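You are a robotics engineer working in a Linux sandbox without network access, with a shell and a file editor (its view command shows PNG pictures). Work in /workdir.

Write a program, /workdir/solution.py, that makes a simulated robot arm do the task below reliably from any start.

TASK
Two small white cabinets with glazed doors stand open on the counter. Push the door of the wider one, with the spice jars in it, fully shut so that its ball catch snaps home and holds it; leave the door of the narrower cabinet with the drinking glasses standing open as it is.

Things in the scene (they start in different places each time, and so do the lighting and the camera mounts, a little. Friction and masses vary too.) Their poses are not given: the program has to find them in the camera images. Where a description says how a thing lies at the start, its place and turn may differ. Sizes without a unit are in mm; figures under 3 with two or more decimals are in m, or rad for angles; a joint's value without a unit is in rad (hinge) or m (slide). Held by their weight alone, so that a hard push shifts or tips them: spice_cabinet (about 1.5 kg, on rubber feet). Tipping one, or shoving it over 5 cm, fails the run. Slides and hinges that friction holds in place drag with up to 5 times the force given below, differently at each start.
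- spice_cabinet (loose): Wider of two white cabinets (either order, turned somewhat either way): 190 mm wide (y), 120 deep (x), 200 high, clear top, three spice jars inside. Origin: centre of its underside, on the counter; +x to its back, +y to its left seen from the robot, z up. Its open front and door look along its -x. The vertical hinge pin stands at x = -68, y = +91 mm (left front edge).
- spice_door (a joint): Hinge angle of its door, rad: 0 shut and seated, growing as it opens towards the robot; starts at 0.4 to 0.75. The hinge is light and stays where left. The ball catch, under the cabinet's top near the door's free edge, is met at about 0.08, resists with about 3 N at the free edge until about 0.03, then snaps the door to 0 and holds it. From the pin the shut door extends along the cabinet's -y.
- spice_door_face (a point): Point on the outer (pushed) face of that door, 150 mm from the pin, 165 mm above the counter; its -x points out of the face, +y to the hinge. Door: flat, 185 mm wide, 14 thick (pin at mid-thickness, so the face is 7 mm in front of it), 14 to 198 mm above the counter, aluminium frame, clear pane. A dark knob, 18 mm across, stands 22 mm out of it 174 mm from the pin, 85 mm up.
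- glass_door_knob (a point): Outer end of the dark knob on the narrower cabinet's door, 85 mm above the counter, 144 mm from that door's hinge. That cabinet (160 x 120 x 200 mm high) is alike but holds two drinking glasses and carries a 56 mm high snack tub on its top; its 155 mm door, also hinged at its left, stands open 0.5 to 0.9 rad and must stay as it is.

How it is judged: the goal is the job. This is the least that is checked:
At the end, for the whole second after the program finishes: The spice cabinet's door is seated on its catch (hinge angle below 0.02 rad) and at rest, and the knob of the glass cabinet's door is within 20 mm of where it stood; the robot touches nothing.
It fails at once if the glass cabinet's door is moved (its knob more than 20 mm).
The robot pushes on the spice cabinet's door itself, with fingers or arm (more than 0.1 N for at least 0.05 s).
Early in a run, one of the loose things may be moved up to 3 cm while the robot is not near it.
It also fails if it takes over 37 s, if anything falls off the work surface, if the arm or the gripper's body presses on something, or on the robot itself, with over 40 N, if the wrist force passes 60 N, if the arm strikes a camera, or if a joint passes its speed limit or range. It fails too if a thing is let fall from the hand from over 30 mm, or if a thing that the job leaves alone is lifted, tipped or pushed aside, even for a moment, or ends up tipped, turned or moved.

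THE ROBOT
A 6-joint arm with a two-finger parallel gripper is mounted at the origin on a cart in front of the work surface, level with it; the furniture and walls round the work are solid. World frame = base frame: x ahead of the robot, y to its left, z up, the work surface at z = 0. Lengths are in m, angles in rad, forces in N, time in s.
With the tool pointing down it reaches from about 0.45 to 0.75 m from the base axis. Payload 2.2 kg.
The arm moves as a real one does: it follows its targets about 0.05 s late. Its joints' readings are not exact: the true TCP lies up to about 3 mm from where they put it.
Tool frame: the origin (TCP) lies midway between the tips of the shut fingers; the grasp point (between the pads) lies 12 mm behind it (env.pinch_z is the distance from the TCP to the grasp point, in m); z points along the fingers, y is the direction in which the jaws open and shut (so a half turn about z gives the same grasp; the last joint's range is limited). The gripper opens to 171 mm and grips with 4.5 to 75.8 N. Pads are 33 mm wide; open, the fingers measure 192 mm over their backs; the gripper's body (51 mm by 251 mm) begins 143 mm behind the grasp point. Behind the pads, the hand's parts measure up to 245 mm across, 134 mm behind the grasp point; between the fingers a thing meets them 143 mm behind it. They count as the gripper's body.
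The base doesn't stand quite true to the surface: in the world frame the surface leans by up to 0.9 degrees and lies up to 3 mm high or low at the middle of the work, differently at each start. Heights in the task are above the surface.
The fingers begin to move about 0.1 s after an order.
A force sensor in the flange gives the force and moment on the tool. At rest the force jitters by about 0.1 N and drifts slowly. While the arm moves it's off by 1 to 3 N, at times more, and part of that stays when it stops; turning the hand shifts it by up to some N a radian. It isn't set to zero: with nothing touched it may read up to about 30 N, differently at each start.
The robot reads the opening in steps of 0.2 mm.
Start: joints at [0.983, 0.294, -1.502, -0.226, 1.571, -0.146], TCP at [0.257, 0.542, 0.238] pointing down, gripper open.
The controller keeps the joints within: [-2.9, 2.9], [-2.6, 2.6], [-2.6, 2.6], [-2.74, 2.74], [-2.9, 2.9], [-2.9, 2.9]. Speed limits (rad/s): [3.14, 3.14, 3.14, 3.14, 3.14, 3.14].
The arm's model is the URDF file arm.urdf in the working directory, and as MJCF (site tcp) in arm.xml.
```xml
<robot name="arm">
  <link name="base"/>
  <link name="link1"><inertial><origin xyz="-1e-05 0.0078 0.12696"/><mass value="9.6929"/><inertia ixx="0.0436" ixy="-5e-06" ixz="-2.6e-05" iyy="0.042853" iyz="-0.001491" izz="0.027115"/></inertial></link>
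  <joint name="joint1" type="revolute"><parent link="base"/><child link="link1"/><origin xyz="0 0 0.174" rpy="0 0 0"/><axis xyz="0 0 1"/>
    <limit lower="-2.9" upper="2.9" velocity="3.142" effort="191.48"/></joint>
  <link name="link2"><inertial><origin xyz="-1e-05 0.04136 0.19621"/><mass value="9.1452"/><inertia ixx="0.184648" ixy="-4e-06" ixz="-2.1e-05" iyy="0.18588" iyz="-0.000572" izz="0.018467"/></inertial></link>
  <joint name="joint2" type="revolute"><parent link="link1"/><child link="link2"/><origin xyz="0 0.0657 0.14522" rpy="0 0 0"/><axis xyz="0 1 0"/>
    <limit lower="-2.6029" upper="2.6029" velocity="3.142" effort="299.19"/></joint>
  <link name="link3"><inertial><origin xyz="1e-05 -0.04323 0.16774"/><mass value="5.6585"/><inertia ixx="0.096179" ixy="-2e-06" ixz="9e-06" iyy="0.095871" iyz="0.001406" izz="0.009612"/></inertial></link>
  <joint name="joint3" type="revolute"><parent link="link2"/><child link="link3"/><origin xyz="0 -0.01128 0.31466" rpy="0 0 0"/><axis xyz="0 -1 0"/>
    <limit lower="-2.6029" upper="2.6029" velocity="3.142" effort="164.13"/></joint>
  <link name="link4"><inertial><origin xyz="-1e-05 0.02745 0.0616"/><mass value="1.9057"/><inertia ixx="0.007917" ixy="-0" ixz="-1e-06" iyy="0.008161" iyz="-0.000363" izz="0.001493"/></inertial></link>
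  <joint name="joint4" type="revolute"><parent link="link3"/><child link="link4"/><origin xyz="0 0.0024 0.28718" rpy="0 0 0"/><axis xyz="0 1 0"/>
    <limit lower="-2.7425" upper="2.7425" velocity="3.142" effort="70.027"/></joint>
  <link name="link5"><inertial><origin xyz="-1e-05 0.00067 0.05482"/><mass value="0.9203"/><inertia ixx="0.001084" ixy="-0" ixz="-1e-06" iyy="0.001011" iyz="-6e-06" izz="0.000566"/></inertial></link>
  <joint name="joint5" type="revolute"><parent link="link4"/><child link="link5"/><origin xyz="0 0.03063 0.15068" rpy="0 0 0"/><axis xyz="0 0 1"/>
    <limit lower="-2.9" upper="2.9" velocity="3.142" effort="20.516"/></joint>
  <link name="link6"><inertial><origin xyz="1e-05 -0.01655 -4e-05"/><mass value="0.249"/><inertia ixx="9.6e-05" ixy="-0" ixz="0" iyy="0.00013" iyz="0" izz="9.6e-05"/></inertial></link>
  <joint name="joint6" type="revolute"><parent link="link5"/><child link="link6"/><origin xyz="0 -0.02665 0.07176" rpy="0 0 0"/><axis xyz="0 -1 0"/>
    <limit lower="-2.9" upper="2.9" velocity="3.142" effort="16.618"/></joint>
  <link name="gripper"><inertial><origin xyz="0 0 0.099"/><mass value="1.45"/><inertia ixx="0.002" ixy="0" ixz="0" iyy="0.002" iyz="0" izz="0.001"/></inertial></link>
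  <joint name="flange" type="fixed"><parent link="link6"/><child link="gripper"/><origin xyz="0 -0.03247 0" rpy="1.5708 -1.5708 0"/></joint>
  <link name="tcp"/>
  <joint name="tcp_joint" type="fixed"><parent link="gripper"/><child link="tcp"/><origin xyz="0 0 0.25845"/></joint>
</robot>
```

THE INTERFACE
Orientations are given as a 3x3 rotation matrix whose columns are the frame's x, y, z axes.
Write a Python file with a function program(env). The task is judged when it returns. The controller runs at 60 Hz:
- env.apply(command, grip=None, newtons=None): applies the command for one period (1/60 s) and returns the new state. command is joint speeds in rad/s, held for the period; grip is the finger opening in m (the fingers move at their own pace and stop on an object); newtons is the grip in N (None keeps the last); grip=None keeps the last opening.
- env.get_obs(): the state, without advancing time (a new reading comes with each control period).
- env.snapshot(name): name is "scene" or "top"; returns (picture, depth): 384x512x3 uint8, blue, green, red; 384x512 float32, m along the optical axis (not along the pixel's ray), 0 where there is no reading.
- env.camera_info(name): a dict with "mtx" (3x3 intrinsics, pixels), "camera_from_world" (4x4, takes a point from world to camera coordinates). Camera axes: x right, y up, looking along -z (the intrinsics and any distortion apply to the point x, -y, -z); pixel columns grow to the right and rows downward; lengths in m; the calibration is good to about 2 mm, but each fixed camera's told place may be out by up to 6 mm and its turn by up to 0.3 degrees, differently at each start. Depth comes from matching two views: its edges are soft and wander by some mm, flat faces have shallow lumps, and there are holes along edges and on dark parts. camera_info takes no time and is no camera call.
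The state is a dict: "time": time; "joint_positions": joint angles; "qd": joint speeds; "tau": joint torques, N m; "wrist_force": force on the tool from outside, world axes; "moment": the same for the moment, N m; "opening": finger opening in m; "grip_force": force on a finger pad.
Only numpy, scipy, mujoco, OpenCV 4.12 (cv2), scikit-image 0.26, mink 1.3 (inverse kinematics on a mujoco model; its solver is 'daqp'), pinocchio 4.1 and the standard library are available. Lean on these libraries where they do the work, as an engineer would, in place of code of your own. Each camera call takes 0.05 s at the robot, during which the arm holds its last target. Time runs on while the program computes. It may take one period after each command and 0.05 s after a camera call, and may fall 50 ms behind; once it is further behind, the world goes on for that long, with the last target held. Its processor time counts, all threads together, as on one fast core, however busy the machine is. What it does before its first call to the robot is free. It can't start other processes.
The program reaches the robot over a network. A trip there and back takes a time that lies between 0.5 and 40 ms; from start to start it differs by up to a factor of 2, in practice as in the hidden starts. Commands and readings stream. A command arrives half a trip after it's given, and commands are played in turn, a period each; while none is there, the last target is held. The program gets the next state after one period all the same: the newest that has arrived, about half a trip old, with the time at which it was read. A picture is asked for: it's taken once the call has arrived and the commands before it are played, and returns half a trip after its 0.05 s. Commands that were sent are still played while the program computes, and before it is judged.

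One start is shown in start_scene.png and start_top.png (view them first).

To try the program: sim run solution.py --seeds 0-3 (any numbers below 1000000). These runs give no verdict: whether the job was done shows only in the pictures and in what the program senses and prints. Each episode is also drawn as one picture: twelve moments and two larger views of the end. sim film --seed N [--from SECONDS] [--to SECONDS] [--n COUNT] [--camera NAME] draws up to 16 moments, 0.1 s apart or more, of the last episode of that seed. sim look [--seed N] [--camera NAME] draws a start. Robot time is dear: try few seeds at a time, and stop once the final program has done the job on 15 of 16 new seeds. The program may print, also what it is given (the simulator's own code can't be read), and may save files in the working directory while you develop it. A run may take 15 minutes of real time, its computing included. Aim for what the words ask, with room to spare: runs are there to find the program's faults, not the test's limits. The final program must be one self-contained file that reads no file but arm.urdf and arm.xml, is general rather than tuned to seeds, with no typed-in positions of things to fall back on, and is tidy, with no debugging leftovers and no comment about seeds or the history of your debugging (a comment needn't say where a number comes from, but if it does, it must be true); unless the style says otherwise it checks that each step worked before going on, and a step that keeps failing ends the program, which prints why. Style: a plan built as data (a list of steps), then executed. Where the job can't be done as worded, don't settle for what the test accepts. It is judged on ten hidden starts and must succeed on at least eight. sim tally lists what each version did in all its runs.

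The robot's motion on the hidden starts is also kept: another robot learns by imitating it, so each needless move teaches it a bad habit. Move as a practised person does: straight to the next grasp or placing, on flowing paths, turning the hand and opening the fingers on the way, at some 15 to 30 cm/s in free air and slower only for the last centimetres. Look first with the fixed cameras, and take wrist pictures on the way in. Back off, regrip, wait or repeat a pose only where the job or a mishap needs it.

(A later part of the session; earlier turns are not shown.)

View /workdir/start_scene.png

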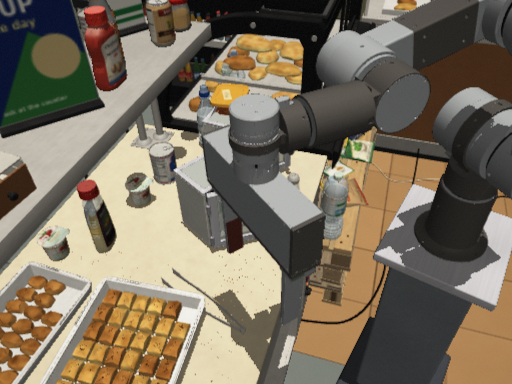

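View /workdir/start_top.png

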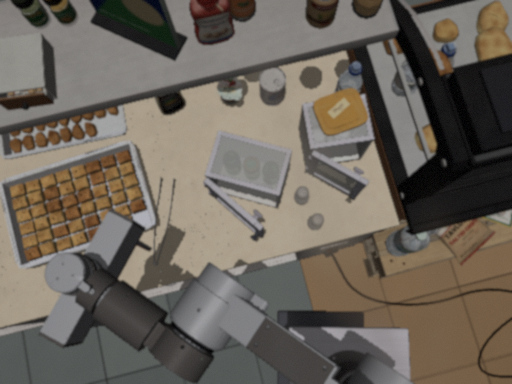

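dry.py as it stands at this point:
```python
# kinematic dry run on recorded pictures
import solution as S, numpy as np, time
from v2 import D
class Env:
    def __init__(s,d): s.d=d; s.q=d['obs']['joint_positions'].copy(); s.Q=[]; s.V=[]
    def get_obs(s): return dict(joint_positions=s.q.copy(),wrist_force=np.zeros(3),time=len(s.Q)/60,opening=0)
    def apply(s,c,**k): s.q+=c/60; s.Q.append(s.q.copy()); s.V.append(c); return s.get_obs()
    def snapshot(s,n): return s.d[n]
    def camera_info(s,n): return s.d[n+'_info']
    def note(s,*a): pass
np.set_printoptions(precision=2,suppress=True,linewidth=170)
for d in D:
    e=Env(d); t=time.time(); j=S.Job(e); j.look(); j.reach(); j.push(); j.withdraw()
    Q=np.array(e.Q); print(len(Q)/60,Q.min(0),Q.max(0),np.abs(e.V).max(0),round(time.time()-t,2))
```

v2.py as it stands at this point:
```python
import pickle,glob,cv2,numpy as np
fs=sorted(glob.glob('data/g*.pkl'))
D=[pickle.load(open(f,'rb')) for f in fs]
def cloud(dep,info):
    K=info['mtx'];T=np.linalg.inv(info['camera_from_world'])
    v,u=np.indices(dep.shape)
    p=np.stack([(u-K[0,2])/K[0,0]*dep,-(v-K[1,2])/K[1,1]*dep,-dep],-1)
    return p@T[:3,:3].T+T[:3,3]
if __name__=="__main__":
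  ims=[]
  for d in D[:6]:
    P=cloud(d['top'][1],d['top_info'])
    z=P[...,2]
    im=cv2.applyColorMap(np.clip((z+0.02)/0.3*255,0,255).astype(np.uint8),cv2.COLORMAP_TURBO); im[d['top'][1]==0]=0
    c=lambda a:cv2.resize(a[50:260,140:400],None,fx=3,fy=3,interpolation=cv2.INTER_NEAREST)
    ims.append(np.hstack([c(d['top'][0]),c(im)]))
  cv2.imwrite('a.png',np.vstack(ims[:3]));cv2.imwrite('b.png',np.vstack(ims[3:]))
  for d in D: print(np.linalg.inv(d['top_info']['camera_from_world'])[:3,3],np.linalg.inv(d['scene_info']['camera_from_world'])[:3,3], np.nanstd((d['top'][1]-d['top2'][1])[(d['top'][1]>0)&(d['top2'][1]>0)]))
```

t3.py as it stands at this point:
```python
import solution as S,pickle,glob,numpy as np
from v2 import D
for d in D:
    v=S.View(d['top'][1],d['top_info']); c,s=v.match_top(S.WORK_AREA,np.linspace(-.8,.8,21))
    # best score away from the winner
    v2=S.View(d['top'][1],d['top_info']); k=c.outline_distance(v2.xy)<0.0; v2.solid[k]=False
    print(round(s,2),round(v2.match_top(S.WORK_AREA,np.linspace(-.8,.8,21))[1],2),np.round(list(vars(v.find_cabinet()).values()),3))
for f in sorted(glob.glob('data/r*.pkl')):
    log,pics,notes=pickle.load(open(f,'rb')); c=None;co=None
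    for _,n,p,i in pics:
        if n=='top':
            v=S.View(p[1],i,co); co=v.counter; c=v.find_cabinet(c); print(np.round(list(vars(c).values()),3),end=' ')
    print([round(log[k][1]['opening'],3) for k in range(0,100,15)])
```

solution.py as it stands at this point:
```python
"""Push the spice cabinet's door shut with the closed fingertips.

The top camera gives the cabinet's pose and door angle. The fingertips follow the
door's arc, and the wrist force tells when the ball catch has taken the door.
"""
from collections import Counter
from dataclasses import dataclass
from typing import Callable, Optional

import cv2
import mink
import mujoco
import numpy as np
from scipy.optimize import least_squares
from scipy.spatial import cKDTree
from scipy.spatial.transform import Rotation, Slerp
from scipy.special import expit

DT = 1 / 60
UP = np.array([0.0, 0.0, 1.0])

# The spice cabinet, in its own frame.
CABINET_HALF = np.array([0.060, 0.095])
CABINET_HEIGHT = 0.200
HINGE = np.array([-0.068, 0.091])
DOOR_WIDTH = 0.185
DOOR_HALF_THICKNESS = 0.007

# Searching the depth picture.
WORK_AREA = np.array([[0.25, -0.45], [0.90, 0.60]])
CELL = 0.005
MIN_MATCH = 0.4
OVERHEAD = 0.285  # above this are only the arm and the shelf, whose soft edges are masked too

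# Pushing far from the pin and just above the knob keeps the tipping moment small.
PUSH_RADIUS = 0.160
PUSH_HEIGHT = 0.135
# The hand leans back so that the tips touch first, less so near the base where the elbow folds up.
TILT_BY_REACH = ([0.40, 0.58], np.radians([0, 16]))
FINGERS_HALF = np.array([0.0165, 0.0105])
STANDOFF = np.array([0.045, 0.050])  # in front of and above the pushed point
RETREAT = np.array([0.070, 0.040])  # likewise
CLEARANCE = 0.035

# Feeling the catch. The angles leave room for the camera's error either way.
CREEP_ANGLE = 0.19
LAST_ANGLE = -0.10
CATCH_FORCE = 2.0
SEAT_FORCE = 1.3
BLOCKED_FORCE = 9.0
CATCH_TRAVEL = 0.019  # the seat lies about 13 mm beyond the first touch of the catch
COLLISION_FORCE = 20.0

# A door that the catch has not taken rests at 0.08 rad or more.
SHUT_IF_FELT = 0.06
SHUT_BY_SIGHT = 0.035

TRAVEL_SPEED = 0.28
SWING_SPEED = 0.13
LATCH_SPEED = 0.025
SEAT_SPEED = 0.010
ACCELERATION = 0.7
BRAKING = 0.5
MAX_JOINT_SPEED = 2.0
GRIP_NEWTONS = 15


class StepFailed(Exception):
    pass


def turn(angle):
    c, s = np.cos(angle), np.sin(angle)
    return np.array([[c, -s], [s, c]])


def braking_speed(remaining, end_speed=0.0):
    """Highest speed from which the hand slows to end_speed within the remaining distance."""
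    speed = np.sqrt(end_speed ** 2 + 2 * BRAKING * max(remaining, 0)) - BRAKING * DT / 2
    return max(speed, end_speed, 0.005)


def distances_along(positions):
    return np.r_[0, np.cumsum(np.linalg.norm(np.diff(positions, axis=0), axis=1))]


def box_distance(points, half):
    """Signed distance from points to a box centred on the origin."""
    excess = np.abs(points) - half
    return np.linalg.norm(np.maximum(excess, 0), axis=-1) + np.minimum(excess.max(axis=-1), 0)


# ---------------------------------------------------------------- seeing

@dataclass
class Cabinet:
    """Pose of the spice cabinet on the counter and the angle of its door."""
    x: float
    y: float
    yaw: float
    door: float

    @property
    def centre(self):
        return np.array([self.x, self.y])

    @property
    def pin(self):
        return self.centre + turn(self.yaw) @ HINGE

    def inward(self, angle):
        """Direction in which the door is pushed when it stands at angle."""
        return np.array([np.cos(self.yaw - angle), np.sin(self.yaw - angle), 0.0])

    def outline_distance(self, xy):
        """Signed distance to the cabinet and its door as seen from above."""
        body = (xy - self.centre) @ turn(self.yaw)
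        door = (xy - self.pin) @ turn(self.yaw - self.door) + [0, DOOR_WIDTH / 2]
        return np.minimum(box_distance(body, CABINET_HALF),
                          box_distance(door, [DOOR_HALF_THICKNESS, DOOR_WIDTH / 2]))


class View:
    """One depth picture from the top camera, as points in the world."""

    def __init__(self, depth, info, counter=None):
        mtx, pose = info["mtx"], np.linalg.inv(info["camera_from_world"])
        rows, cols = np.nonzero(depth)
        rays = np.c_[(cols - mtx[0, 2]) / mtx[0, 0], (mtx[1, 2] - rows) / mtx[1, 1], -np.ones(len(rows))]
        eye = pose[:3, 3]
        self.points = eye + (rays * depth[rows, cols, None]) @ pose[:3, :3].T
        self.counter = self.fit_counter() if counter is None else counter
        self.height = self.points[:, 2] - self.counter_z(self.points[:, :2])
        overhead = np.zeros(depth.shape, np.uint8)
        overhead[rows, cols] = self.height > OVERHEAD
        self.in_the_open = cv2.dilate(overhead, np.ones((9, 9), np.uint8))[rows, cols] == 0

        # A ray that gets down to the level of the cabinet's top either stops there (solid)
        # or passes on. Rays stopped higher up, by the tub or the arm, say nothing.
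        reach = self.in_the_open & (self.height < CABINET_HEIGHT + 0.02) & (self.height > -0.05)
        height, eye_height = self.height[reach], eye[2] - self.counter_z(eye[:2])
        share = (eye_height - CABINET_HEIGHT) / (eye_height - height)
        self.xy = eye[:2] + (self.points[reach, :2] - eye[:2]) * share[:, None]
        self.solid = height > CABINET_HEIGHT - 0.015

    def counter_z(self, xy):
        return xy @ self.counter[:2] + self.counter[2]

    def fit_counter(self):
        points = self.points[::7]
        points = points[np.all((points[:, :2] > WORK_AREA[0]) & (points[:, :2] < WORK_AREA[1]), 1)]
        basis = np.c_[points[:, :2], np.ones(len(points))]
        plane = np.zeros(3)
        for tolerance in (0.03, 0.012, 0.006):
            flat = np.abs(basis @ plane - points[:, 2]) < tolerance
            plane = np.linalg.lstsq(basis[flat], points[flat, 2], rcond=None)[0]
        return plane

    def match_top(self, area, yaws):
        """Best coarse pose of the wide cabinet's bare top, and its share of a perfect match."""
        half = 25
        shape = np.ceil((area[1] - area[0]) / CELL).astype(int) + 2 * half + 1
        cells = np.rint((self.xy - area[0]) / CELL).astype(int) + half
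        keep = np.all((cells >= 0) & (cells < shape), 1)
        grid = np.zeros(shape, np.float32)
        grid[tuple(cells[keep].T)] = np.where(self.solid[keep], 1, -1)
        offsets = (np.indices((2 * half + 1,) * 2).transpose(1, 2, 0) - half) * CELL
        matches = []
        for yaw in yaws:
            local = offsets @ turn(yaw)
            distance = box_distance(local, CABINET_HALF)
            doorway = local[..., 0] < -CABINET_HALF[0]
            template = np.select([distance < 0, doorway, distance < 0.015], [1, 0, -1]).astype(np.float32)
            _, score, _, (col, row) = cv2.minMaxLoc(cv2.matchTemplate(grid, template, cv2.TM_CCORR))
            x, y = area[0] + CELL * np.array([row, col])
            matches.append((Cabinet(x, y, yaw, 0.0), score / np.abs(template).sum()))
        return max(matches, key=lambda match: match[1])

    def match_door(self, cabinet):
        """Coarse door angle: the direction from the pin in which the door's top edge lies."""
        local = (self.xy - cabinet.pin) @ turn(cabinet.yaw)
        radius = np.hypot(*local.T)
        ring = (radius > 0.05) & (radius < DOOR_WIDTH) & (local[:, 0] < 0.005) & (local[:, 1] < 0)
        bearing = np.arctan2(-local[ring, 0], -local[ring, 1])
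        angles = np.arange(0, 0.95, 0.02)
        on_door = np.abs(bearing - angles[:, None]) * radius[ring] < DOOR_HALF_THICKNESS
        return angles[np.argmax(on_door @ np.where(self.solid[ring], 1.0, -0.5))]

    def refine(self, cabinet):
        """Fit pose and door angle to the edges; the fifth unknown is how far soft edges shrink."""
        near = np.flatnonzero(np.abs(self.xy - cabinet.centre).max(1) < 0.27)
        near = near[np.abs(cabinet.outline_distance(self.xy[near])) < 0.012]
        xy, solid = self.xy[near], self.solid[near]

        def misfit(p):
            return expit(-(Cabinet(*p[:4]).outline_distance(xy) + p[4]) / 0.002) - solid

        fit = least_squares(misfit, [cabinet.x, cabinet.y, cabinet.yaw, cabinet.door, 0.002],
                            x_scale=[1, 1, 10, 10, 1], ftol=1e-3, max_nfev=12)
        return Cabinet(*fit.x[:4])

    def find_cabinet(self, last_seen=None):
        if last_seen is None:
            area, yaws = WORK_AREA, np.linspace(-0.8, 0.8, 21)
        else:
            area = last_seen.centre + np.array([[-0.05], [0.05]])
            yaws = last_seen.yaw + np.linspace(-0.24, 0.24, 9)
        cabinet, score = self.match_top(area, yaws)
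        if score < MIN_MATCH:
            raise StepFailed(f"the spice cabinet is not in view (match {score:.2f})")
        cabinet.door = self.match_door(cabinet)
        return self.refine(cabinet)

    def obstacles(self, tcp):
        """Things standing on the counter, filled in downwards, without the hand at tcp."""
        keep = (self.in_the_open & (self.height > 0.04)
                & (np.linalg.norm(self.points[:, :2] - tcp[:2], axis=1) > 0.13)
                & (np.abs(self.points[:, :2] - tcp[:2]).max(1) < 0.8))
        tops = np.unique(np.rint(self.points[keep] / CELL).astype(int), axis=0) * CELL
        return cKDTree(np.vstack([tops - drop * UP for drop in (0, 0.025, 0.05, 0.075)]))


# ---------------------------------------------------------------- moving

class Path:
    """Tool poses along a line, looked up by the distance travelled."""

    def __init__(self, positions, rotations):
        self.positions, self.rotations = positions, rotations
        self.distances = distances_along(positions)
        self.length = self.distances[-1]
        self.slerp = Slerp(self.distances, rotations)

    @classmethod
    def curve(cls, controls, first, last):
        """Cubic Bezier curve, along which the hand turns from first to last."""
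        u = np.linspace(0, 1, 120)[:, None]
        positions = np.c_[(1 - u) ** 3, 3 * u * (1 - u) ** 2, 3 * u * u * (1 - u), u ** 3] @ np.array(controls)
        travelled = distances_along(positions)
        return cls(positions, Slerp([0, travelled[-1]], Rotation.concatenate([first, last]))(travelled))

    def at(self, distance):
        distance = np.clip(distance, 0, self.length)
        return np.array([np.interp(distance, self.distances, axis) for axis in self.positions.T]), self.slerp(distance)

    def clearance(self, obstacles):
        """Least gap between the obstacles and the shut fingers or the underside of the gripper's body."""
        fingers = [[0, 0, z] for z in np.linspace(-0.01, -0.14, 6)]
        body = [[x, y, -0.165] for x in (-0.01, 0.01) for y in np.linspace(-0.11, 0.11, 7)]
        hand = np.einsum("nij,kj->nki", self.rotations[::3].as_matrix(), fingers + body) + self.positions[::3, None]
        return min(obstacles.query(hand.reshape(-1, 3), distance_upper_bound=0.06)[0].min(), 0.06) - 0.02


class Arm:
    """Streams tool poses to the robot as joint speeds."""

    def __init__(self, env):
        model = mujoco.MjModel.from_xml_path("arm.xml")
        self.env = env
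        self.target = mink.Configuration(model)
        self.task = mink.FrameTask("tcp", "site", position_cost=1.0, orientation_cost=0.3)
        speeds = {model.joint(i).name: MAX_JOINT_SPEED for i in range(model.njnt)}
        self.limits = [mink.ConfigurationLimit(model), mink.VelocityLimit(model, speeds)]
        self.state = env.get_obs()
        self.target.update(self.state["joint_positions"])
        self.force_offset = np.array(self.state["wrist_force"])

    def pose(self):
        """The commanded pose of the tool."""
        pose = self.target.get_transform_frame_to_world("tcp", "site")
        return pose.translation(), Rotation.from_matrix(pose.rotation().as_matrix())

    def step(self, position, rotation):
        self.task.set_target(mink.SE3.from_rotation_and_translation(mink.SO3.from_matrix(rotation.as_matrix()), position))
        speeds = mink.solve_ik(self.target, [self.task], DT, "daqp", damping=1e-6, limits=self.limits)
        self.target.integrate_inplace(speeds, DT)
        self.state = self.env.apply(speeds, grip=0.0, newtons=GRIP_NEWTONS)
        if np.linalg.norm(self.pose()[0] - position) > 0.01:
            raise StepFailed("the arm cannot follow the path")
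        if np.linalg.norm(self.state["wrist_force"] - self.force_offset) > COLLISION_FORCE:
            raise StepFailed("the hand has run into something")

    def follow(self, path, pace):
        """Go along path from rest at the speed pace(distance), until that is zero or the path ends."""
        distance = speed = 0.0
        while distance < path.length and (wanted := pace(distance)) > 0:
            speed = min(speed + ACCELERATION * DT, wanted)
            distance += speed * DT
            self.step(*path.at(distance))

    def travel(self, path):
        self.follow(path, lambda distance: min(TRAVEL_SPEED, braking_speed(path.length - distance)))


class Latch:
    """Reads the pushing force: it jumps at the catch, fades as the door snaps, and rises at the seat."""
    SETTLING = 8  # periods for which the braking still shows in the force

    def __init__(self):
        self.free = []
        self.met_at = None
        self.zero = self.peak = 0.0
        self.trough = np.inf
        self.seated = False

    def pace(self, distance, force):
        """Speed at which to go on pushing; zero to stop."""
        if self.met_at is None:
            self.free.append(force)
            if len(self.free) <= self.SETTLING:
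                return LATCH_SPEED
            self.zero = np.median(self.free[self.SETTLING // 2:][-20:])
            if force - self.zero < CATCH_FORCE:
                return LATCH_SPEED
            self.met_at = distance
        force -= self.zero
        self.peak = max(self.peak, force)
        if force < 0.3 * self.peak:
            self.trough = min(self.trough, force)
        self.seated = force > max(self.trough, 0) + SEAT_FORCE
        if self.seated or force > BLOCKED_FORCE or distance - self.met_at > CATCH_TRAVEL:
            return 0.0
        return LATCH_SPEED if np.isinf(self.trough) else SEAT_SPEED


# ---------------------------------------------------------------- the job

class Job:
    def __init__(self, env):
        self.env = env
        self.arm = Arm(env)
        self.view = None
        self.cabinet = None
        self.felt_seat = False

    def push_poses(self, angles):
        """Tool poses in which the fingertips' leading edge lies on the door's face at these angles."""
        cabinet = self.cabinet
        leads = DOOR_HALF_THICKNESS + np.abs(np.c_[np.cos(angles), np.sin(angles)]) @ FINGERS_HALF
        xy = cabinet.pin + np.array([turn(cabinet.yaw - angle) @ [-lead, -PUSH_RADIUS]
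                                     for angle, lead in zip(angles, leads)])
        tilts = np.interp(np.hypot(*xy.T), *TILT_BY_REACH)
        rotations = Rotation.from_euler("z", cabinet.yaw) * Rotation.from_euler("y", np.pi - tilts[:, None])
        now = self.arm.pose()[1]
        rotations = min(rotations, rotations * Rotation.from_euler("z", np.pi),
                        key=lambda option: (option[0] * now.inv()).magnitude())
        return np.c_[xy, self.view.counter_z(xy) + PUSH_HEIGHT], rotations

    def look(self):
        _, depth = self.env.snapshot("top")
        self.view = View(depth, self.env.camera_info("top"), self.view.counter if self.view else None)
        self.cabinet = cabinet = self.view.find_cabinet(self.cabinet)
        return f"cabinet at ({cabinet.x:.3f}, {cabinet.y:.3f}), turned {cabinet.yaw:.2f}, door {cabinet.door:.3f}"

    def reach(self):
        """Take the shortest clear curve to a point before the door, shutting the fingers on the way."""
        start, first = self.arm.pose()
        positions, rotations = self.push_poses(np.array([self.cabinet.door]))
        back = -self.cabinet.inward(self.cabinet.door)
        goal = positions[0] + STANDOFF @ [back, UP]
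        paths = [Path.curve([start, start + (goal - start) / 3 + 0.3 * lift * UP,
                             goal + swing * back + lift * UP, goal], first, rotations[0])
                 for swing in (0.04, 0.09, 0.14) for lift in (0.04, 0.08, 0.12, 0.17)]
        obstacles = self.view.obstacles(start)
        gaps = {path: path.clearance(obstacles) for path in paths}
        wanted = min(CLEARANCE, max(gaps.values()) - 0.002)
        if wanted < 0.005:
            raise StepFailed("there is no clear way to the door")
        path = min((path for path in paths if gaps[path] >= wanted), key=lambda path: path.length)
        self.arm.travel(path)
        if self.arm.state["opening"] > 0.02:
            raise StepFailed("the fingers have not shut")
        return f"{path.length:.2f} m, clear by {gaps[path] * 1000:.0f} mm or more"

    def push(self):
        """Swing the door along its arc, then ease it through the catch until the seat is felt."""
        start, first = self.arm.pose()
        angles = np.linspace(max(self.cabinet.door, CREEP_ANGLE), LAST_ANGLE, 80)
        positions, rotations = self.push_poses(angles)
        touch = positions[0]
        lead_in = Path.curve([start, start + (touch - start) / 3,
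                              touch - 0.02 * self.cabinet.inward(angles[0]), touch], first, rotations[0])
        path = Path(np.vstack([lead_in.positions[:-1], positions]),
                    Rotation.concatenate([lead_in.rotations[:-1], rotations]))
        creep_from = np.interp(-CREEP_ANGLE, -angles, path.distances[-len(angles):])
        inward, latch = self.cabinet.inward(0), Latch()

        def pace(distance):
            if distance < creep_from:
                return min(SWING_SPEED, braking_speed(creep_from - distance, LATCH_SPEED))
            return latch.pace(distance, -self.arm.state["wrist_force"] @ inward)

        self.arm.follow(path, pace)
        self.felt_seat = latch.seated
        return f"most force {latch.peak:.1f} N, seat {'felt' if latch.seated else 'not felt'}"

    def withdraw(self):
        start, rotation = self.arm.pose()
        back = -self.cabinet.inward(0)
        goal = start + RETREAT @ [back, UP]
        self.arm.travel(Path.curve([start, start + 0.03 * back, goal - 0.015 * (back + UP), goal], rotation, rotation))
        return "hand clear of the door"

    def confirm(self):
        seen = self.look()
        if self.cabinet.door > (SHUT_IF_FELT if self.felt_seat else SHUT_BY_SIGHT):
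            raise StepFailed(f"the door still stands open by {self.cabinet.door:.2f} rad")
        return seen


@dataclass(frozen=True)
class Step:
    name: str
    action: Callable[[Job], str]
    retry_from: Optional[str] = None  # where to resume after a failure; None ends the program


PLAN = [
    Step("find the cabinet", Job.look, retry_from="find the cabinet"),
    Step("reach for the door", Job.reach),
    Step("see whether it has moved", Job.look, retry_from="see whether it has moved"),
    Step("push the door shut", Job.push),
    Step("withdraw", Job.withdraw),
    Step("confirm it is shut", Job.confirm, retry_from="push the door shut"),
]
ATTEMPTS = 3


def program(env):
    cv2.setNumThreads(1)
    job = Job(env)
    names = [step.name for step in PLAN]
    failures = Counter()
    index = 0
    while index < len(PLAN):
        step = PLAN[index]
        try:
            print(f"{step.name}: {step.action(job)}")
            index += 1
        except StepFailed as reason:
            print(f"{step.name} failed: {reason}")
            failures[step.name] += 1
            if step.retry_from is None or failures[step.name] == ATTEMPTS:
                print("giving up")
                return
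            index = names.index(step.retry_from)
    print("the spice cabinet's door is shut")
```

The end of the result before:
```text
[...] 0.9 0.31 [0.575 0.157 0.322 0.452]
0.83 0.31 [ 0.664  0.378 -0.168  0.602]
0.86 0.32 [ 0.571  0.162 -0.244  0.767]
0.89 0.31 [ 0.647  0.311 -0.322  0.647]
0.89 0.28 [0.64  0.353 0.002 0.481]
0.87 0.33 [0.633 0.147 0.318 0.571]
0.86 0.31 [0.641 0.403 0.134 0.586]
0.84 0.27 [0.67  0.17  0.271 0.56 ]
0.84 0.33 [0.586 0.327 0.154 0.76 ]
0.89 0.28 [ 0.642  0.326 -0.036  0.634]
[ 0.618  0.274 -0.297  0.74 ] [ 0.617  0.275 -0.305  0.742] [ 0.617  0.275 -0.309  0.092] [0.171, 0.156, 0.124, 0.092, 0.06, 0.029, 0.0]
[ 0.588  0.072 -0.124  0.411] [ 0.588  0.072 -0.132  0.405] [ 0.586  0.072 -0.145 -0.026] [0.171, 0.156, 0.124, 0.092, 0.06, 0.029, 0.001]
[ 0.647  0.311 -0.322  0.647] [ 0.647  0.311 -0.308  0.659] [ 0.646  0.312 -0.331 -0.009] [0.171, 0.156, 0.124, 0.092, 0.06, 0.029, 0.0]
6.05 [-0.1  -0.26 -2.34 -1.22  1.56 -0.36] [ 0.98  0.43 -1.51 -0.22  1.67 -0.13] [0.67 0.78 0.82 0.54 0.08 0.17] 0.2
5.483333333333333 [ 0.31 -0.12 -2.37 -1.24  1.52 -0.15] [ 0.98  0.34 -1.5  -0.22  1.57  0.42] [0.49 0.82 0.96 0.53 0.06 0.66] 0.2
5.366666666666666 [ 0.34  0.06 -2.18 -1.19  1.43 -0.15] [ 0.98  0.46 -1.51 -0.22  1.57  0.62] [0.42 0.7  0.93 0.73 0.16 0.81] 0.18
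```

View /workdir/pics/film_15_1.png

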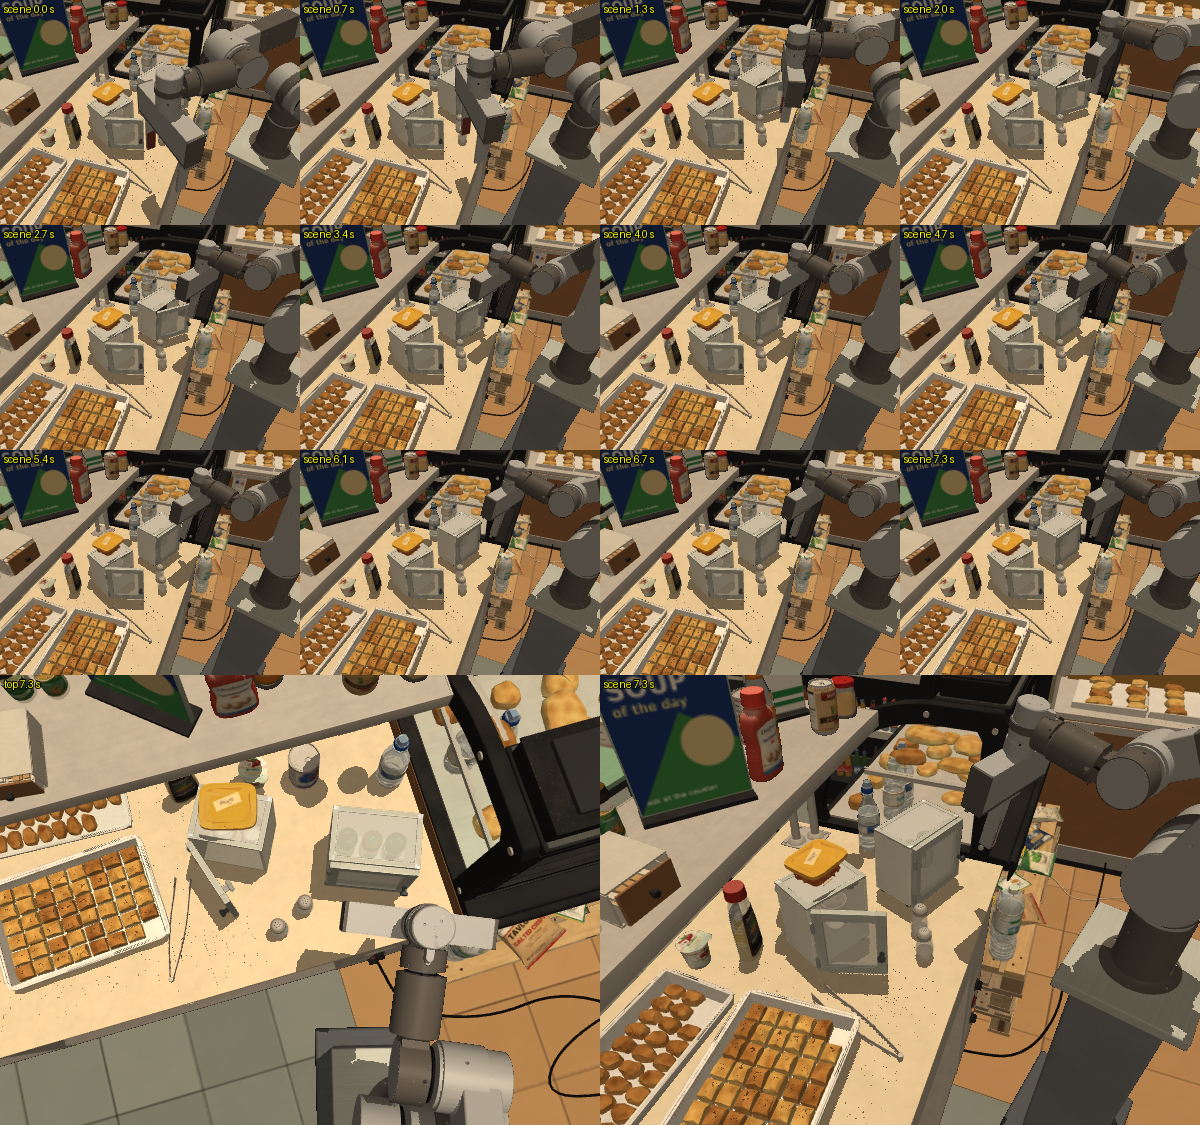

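```bash
cd /workdir; python - <<'E'
s=open('solution.py').read()
def rep(a,b):
    global s
    assert a in s,a
    s=s.replace(a,b)
rep("GRIP_NEWTONS = 15\n","GRIP_NEWTONS = 15\nCLOSING_TIME = 1.3  # for the fingers to shut from wide open\n")
a=s.index("    def clearance("); b=s.index("class Arm")
s=s[:a]+'''    def clearance(self, obstacles, opening, closing_distance):
        """Least gap from the obstacles to the closing fingers and the underside of the gripper's body."""
        spreads = opening / 2 * np.clip(1 - self.distances[::4] / closing_distance, 0, 1)
        fingers = np.array([[0, side, z] for side in (-1, 1) for z in np.linspace(-0.01, -0.14, 6)])
        body = [[0, y, -0.165] for y in np.linspace(-0.11, 0.11, 9)]
        hand = np.array([np.vstack([fingers * [1, spread, 1], body]) for spread in spreads])
        hand = np.einsum("nij,nkj->nki", self.rotations[::4].as_matrix(), hand) + self.positions[::4, None]
        nearest = obstacles.query(hand.reshape(-1, 3), distance_upper_bound=0.06)[0].min()
        return min(nearest, 0.06) - 0.02


'''+s[b:]
rep('''    def travel(self, path):
        self.follow(path, lambda distance: min(TRAVEL_SPEED, braking_speed(path.length - distance)))''','''    def travel(self, path, speed=TRAVEL_SPEED):
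        self.follow(path, lambda distance: min(speed, braking_speed(path.length - distance)))''')
rep("gaps = {path: path.clearance(obstacles) for path in paths}",'''speed = min(TRAVEL_SPEED, min(path.length for path in paths) / CLOSING_TIME)
        gaps = {path: path.clearance(obstacles, self.arm.state["opening"], speed * CLOSING_TIME) for path in paths}''')
rep('''        self.arm.travel(path)
        if self.arm''','''        self.arm.travel(path, speed)
        if self.arm''')
open('solution.py','w').write(s)
E
sed -i 's/opening=0)/opening=max(0,min(.171,.171-.128*(len(s.Q)\/60-.13))))/' dry.py
cat > t4.py <<'E'
exec(open('dry.py').read().split('for d in D')[0])
from scipy.spatial import cKDTree
from v2 import cloud
import cv2
for d in D:
    e=Env(d); j=S.Job(e); j.look(); t=time.time(); r=j.reach(); n=len(e.Q); j.push(); j.withdraw()
    P=j.view.points; P=P[(P[:,2]>0.04)&((P[:,0]>0.5)|(P[:,1]<-0.08)&(P[:,0]>0.2))]
    Ps=cloud(d['scene'][1],d['scene_info'])[d['scene'][1]>0]; Ps=Ps[(Ps[:,2]>0.04)&((Ps[:,0]>0.7)|(Ps[:,1]<-0.12))]
    P=np.vstack([P,Ps]); best=(9,)
    for k,q in list(enumerate(e.Q))[40::6]:
        j.arm.target.update(q); p,R=j.arm.pose(); L=(P-p)@R.as_matrix()
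        dist=S.box_distance(L-[0,0,-0.2],[.0255,.1255,.054]); i=np.argsort(dist)[5]
        if dist[i]<best[0]: best=(dist[i].round(3),k,P[i])
    Q=np.array(e.Q)
    print(r,round(n/60,2),'body gap',best,'j3',Q[:,2].min().round(2),np.abs(e.V).max().round(2))
E
python t4.py
```

```text
0.50 m, clear by 40 mm or more 2.25 body gap (np.float64(0.032), 310, array([ 0.49, -0.15,  0.29])) j3 -2.47 0.99
0.24 m, clear by 40 mm or more 1.62 body gap (np.float64(0.073), 292, array([0.51, 0.34, 0.2 ])) j3 -2.22 0.85
0.49 m, clear by 40 mm or more 2.25 body gap (np.float64(0.047), 334, array([ 0.49, -0.13,  0.32])) j3 -2.43 0.94
0.24 m, clear by 40 mm or more 1.62 body gap (np.float64(0.069), 280, array([0.52, 0.38, 0.2 ])) j3 -1.94 0.8
0.32 m, clear by 40 mm or more 1.72 body gap (np.float64(0.08), 304, array([0.52, 0.14, 0.2 ])) j3 -2.43 0.9
0.25 m, clear by 40 mm or more 1.62 body gap (np.float64(0.071), 280, array([0.52, 0.35, 0.2 ])) j3 -2.06 0.91
0.28 m, clear by 40 mm or more 1.67 body gap (np.float64(0.069), 268, array([0.5, 0.3, 0.2])) j3 -2.16 0.7
0.50 m, clear by 40 mm or more 2.28 body gap (np.float64(0.028), 364, array([ 0.5 , -0.13,  0.33])) j3 -2.38 0.84
0.25 m, clear by 40 mm or more 1.63 body gap (np.float64(0.071), 286, array([0.51, 0.36, 0.2 ])) j3 -2.14 0.68
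0.49 m, clear by 40 mm or more 2.22 body gap (np.float64(0.059), 358, array([ 0.51, -0.14,  0.38])) j3 -2.34 0.82
0.26 m, clear by 40 mm or more 1.63 body gap (np.float64(0.087), 298, array([0.54, 0.3 , 0.21])) j3 -2.37 0.82
0.27 m, clear by 40 mm or more 1.65 body gap (np.float64(0.071), 286, array([0.51, 0.33, 0.19])) j3 -2.18 0.7
```

```bash
cd /workdir; cat > t5.py <<'E'
from v2 import *
ims=[]
for k in (0,7,9):
    d=D[k]; im=np.zeros((600,600,3),np.uint8)
    P=np.vstack([cloud(d[n][1],d[n+'_info'])[d[n][1]>0] for n in('top','scene')]); P=P[(P[:,2]>0.02)&(P[:,2]<0.8)]; P=P[np.argsort(P[:,2])]
    u=((0.45-P[:,1])*750).astype(int); v=((0.9-P[:,0])*750).astype(int); m=(u>=0)&(u<598)&(v>=0)&(v<598)
    c=cv2.applyColorMap((P[m,2]/0.8*255).astype(np.uint8),cv2.COLORMAP_TURBO)[:,0]
    for a in (0,1):
      for b in (0,1): im[v[m]+a,u[m]+b]=c
    for g in np.arange(-.3,.9,.1):
        cv2.line(im,(int((.45-g)*750),0),(int((.45-g)*750),600),(70,)*3); cv2.line(im,(0,int((.9-g)*750)),(600,int((.9-g)*750)),(70,)*3)
        cv2.putText(im,'%.1f'%g,(int((.45-g)*750),595),0,.4,(255,)*3);cv2.putText(im,'%.1f'%g,(0,int((.9-g)*750)),0,.4,(255,)*3)
    ims.append(im)
fs=sorted(glob.glob('data/r*.pkl'))
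z=[cv2.resize(pickle.load(open(f,'rb'))[1][-1][2][0][y:y+200,x:x+200],None,fx=3,fy=3,interpolation=cv2.INTER_CUBIC) for f,(x,y) in zip(fs,[(170,40),(260,0),(150,50)])]
cv2.imwrite('a.png',np.vstack([np.hstack(ims),np.hstack(z)]))
E
python t5.py
```

View /workdir/a.png

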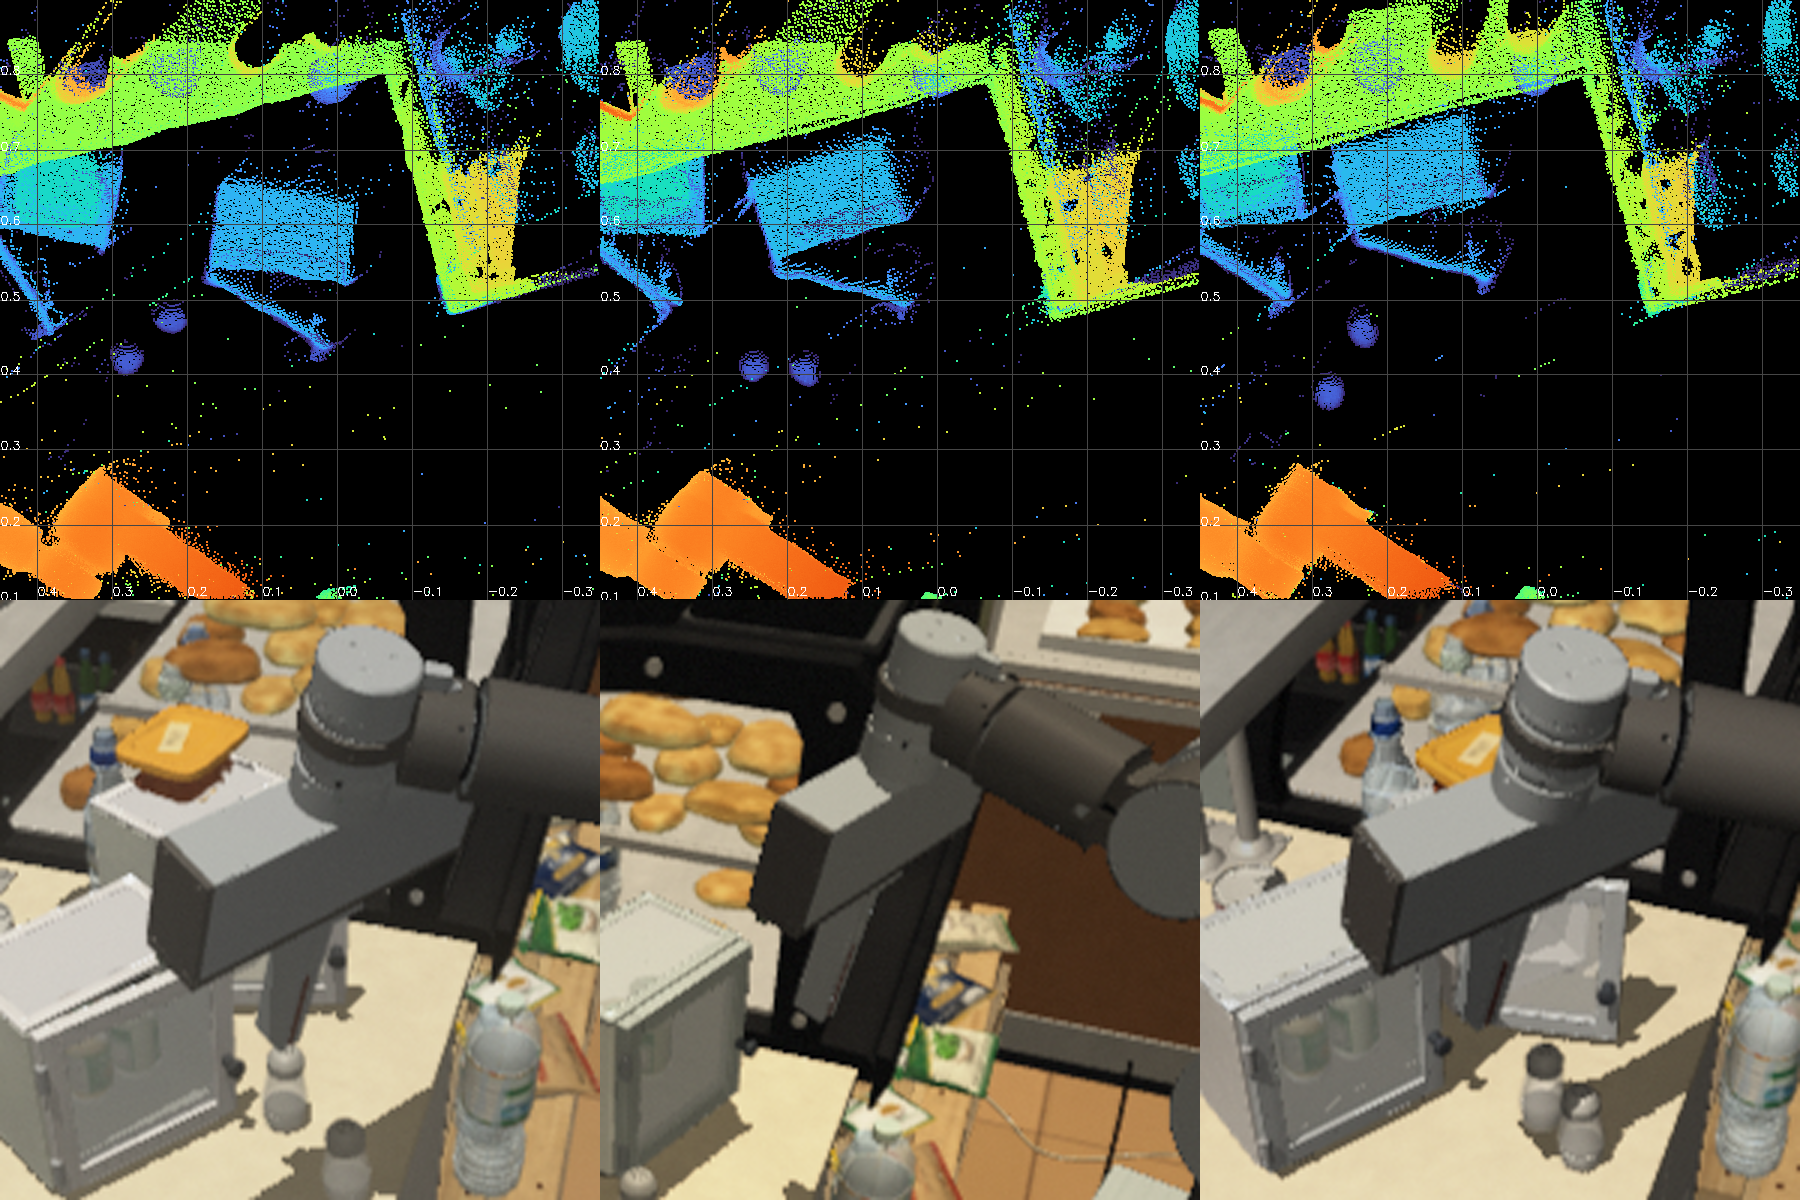

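```bash
cd /workdir; python - <<'E'
s=open('solution.py').read()
def rep(a,b):
    global s
    assert a in s,a
    s=s.replace(a,b)
def cut(a,b,new):
    global s
    i=s.index(a); j=s.index(b,i); s=s[:i]+new+s[j:]
rep("from scipy.optimize","from scipy import ndimage\nfrom scipy.optimize")
rep("OVERHEAD = 0.285  # above this are only the arm and the shelf, whose soft edges are masked too\n","")
rep("MIN_MATCH = 0.4","MIN_MATCH = 0.5")
rep("FINGERS_HALF = np.array([0.0165, 0.0105])\n","# Turns of the hand from square to the cabinet, tried in order, to keep its wide body clear.\nTWISTS = (0.0, -0.25, -0.5, -0.75)\n")
rep("# Searching the depth picture.",'''# The hand, in the tool frame: shut fingertips, outer edges of the fingers, underside of the body.
TIPS_HALF = np.array([0.0165, 0.0105])
FINGER_POINTS = np.array([[x, side * y, z] for x in (-0.0165, 0.0165) for side in (-1, 1)
                          for y, z in zip(np.linspace(0.0105, 0.037, 5), np.linspace(0, -0.146, 5))])
BODY_POINTS = np.array([[x, y, -0.15] for x in (-0.0255, 0.0255) for y in np.linspace(-0.1255, 0.1255, 11)])

# Searching the depth picture.''')
rep("def __init__(self, depth, info, counter=None):","def __init__(self, depth, info, skeleton, counter=None):")
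cut("        self.points = eye +","        # A ray that",'''        points = eye + (rays * depth[rows, cols, None]) @ pose[:3, :3].T

        # Leave out the arm, together with the stray readings along its edges.
        high = np.flatnonzero(points[:, 2] > CABINET_HEIGHT + 0.025)[::3]
        on_arm = high[np.isfinite(cKDTree(skeleton).query(points[high], distance_upper_bound=0.14)[0])]
        mask = np.zeros(depth.shape, np.uint8)
        mask[rows[on_arm], cols[on_arm]] = 1
        self.points = points[cv2.dilate(mask, np.ones((13, 13), np.uint8))[rows, cols] == 0]
        self.counter = self.fit_counter() if counter is None else counter
        self.height = self.points[:, 2] - self.counter_z(self.points[:, :2])

''')
rep("reach = self.in_the_open & (","reach = (")
rep("by the tub or the arm","by the tub or the shelf")
cut("    def obstacles(","# ---------------------------------------------------------------- moving",'''
class FreeSpace:
    """Distance to the nearest thing seen, taking everything as solid down to the counter."""
    VOXEL = 0.01
    CORNER = np.array([0.15, -0.30, 0.08])
    SHAPE = (60, 100, 34)

    def __init__(self, points):
        cells = np.rint((points - self.CORNER) / self.VOXEL).astype(int)
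        cells = cells[np.all((cells[:, :2] >= 0) & (cells[:, :2] < self.SHAPE[:2]), 1)]
        tops = np.full(self.SHAPE[:2], -1)
        np.maximum.at(tops, (cells[:, 0], cells[:, 1]), cells[:, 2])
        self.field = ndimage.distance_transform_edt(np.arange(self.SHAPE[2]) > tops[..., None], self.VOXEL)

    def gap(self, positions, rotations, hand):
        """Least distance from things to the hand's points (one set, or one for each pose)."""
        points = hand @ rotations.as_matrix().transpose(0, 2, 1) + positions[:, None]
        cells = (points.reshape(-1, 3) - self.CORNER) / self.VOXEL
        return ndimage.map_coordinates(self.field, cells.T, order=1, mode="nearest").min()


''')
cut("    def clearance(","class Arm",'''    def clearance(self, space, opening, closing_distance):
        """Least gap round the hand along the path, as the fingers shut over closing_distance."""
        spreads = opening / 2 * np.clip(1 - self.distances / closing_distance, 0, 1)
        fingers = FINGER_POINTS + spreads[:, None, None] * np.sign(FINGER_POINTS) * [0, 1, 0]
        return min(space.gap(self.positions, self.rotations, points) for points in (fingers, BODY_POINTS))


''')
rep('''    def step(self, position''','''    def skeleton(self):
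        """Points along the arm from its first joint to the tool's tip."""
        joints = np.vstack([self.target.data.xpos[1:], self.pose()[0]])
        return np.linspace(joints[:-1], joints[1:], 6).reshape(-1, 3)

    def step(self, position''')
rep('''        self.cabinet = None
''','''        self.space = None
        self.cabinet = None
        self.twist = 0.0
''')
rep("def push_poses(self, angles):","def push_poses(self, angles, twist):")
rep("np.abs(np.c_[np.cos(angles), np.sin(angles)]) @ FINGERS_HALF","np.abs(np.c_[np.cos(angles + twist), np.sin(angles + twist)]) @ TIPS_HALF")
rep('''rotations = Rotation.from_euler("z", cabinet.yaw) * Rotation.from_euler("y", np.pi - tilts[:, None])''',
'''rotations = (Rotation.from_euler("z", cabinet.yaw) * Rotation.from_euler("y", np.pi - tilts[:, None])
                     * Rotation.from_euler("z", -twist))''')
rep('''    def look(self):
        _, depth = self.env.snapshot("top")
        self.view = View(depth, self.env.camera_info("top"), self.view.counter if self.view else None)
''','''    def choose_twist(self, wanted):
        """Twist the hand further only if its body would pass things closer than wanted."""
        angles = np.linspace(self.cabinet.door, -0.05, 12)
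        gaps = {twist: self.space.gap(*self.push_poses(angles, twist), BODY_POINTS)
                for twist in TWISTS if twist <= self.twist}
        self.twist = max(gaps, key=lambda twist: min(gaps[twist], wanted))
        if gaps[self.twist] < MIN_CLEARANCE:
            raise StepFailed("there is no room for the hand at the door")

    def look(self):
        _, depth = self.env.snapshot("top")
        counter = self.view.counter if self.view else None
        self.view = View(depth, self.env.camera_info("top"), self.arm.skeleton(), counter)
''')
rep('''        start, first = self.arm.pose()
        positions, rotations = self.push_poses(np.array([self.cabinet.door]))''','''        self.space = FreeSpace(self.view.points)
        self.choose_twist(CLEARANCE)
        start, first = self.arm.pose()
        positions, rotations = self.push_poses(np.array([self.cabinet.door]), self.twist)''')
rep("        obstacles = self.view.obstacles(start)\n","")
rep("path.clearance(obstacles,","path.clearance(self.space,")
rep('''max(gaps.values()) - 0.002)
        if wanted < 0.005:''','''max(gaps.values()) - 0.004)
        if wanted < MIN_CLEARANCE:''')
rep("CLEARANCE = 0.035\n","CLEARANCE = 0.035\nMIN_CLEARANCE = 0.005\n")
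rep('''clear by {gaps[path] * 1000:.0f} mm or more"''','''clear by {gaps[path] * 1000:.0f} mm, hand twisted {self.twist:.2f}"''')
rep('''        start, first = self.arm.pose()
        angles =''','''        self.choose_twist(CLEARANCE / 2)
        start, first = self.arm.pose()
        angles =''')
rep("self.push_poses(angles)\n","self.push_poses(angles, self.twist)\n")
open('solution.py','w').write(s)
E
python t4.py
cat > t3.py <<'E'
exec(open('dry.py').read().split('for d in D')[0])
import pickle,glob
e=Env(D[0]); j=S.Job(e)
for f in sorted(glob.glob('data/r*.pkl')):
    log,pics,notes=pickle.load(open(f,'rb')); c=None;co=None
    for k,n,p,i in pics:
        if n=='top':
            j.arm.target.update(log[max(k-1,0)][1]['joint_positions']); t=time.time()
            v=S.View(p[1],i,j.arm.skeleton(),co); co=v.counter; c=v.find_cabinet(c); print(*np.round(list(vars(c).values()),3),round(time.time()-t,3),end=' | ')
    print()
E
python t3.py
```

```text
0.50 m, clear by 45 mm, hand twisted -0.25 2.25 body gap (np.float64(0.049), 304, array([ 0.49, -0.15,  0.26])) j3 -2.47 0.99
0.24 m, clear by 43 mm, hand twisted 0.00 1.62 body gap (np.float64(0.073), 292, array([0.51, 0.34, 0.2 ])) j3 -2.22 0.85
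0.49 m, clear by 49 mm, hand twisted 0.00 2.25 body gap (np.float64(0.047), 334, array([ 0.49, -0.13,  0.32])) j3 -2.43 0.94
0.24 m, clear by 47 mm, hand twisted 0.00 1.62 body gap (np.float64(0.069), 280, array([0.52, 0.38, 0.2 ])) j3 -1.94 0.8
0.32 m, clear by 49 mm, hand twisted 0.00 1.72 body gap (np.float64(0.08), 304, array([0.52, 0.14, 0.2 ])) j3 -2.43 0.9
0.25 m, clear by 46 mm, hand twisted 0.00 1.62 body gap (np.float64(0.071), 286, array([0.53, 0.36, 0.2 ])) j3 -2.06 0.91
0.28 m, clear by 47 mm, hand twisted 0.00 1.67 body gap (np.float64(0.069), 268, array([0.5, 0.3, 0.2])) j3 -2.16 0.7
0.50 m, clear by 42 mm, hand twisted 0.00 2.28 body gap (np.float64(0.028), 364, array([ 0.5 , -0.13,  0.33])) j3 -2.38 0.84
0.25 m, clear by 48 mm, hand twisted 0.00 1.63 body gap (np.float64(0.071), 286, array([0.51, 0.36, 0.2 ])) j3 -2.14 0.68
0.49 m, clear by 47 mm, hand twisted 0.00 2.22 body gap (np.float64(0.059), 358, array([ 0.51, -0.14,  0.38])) j3 -2.34 0.82
0.26 m, clear by 46 mm, hand twisted 0.00 1.63 body gap (np.float64(0.087), 298, array([0.54, 0.3 , 0.21])) j3 -2.37 0.82
0.27 m, clear by 43 mm, hand twisted 0.00 1.65 body gap (np.float64(0.071), 286, array([0.51, 0.33, 0.19])) j3 -2.18 0.7
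0.618 0.274 -0.297 0.74 0.065 | 0.618 0.275 -0.305 0.742 0.046 | 0.617 0.275 -0.309 0.092 0.046 | 
0.588 0.072 -0.124 0.411 0.058 | 0.588 0.072 -0.132 0.402 0.043 | 0.586 0.072 -0.144 -0.026 0.045 | 
0.647 0.311 -0.323 0.646 0.058 | 0.647 0.311 -0.308 0.659 0.042 | 0.646 0.312 -0.331 -0.009 0.042 |
```

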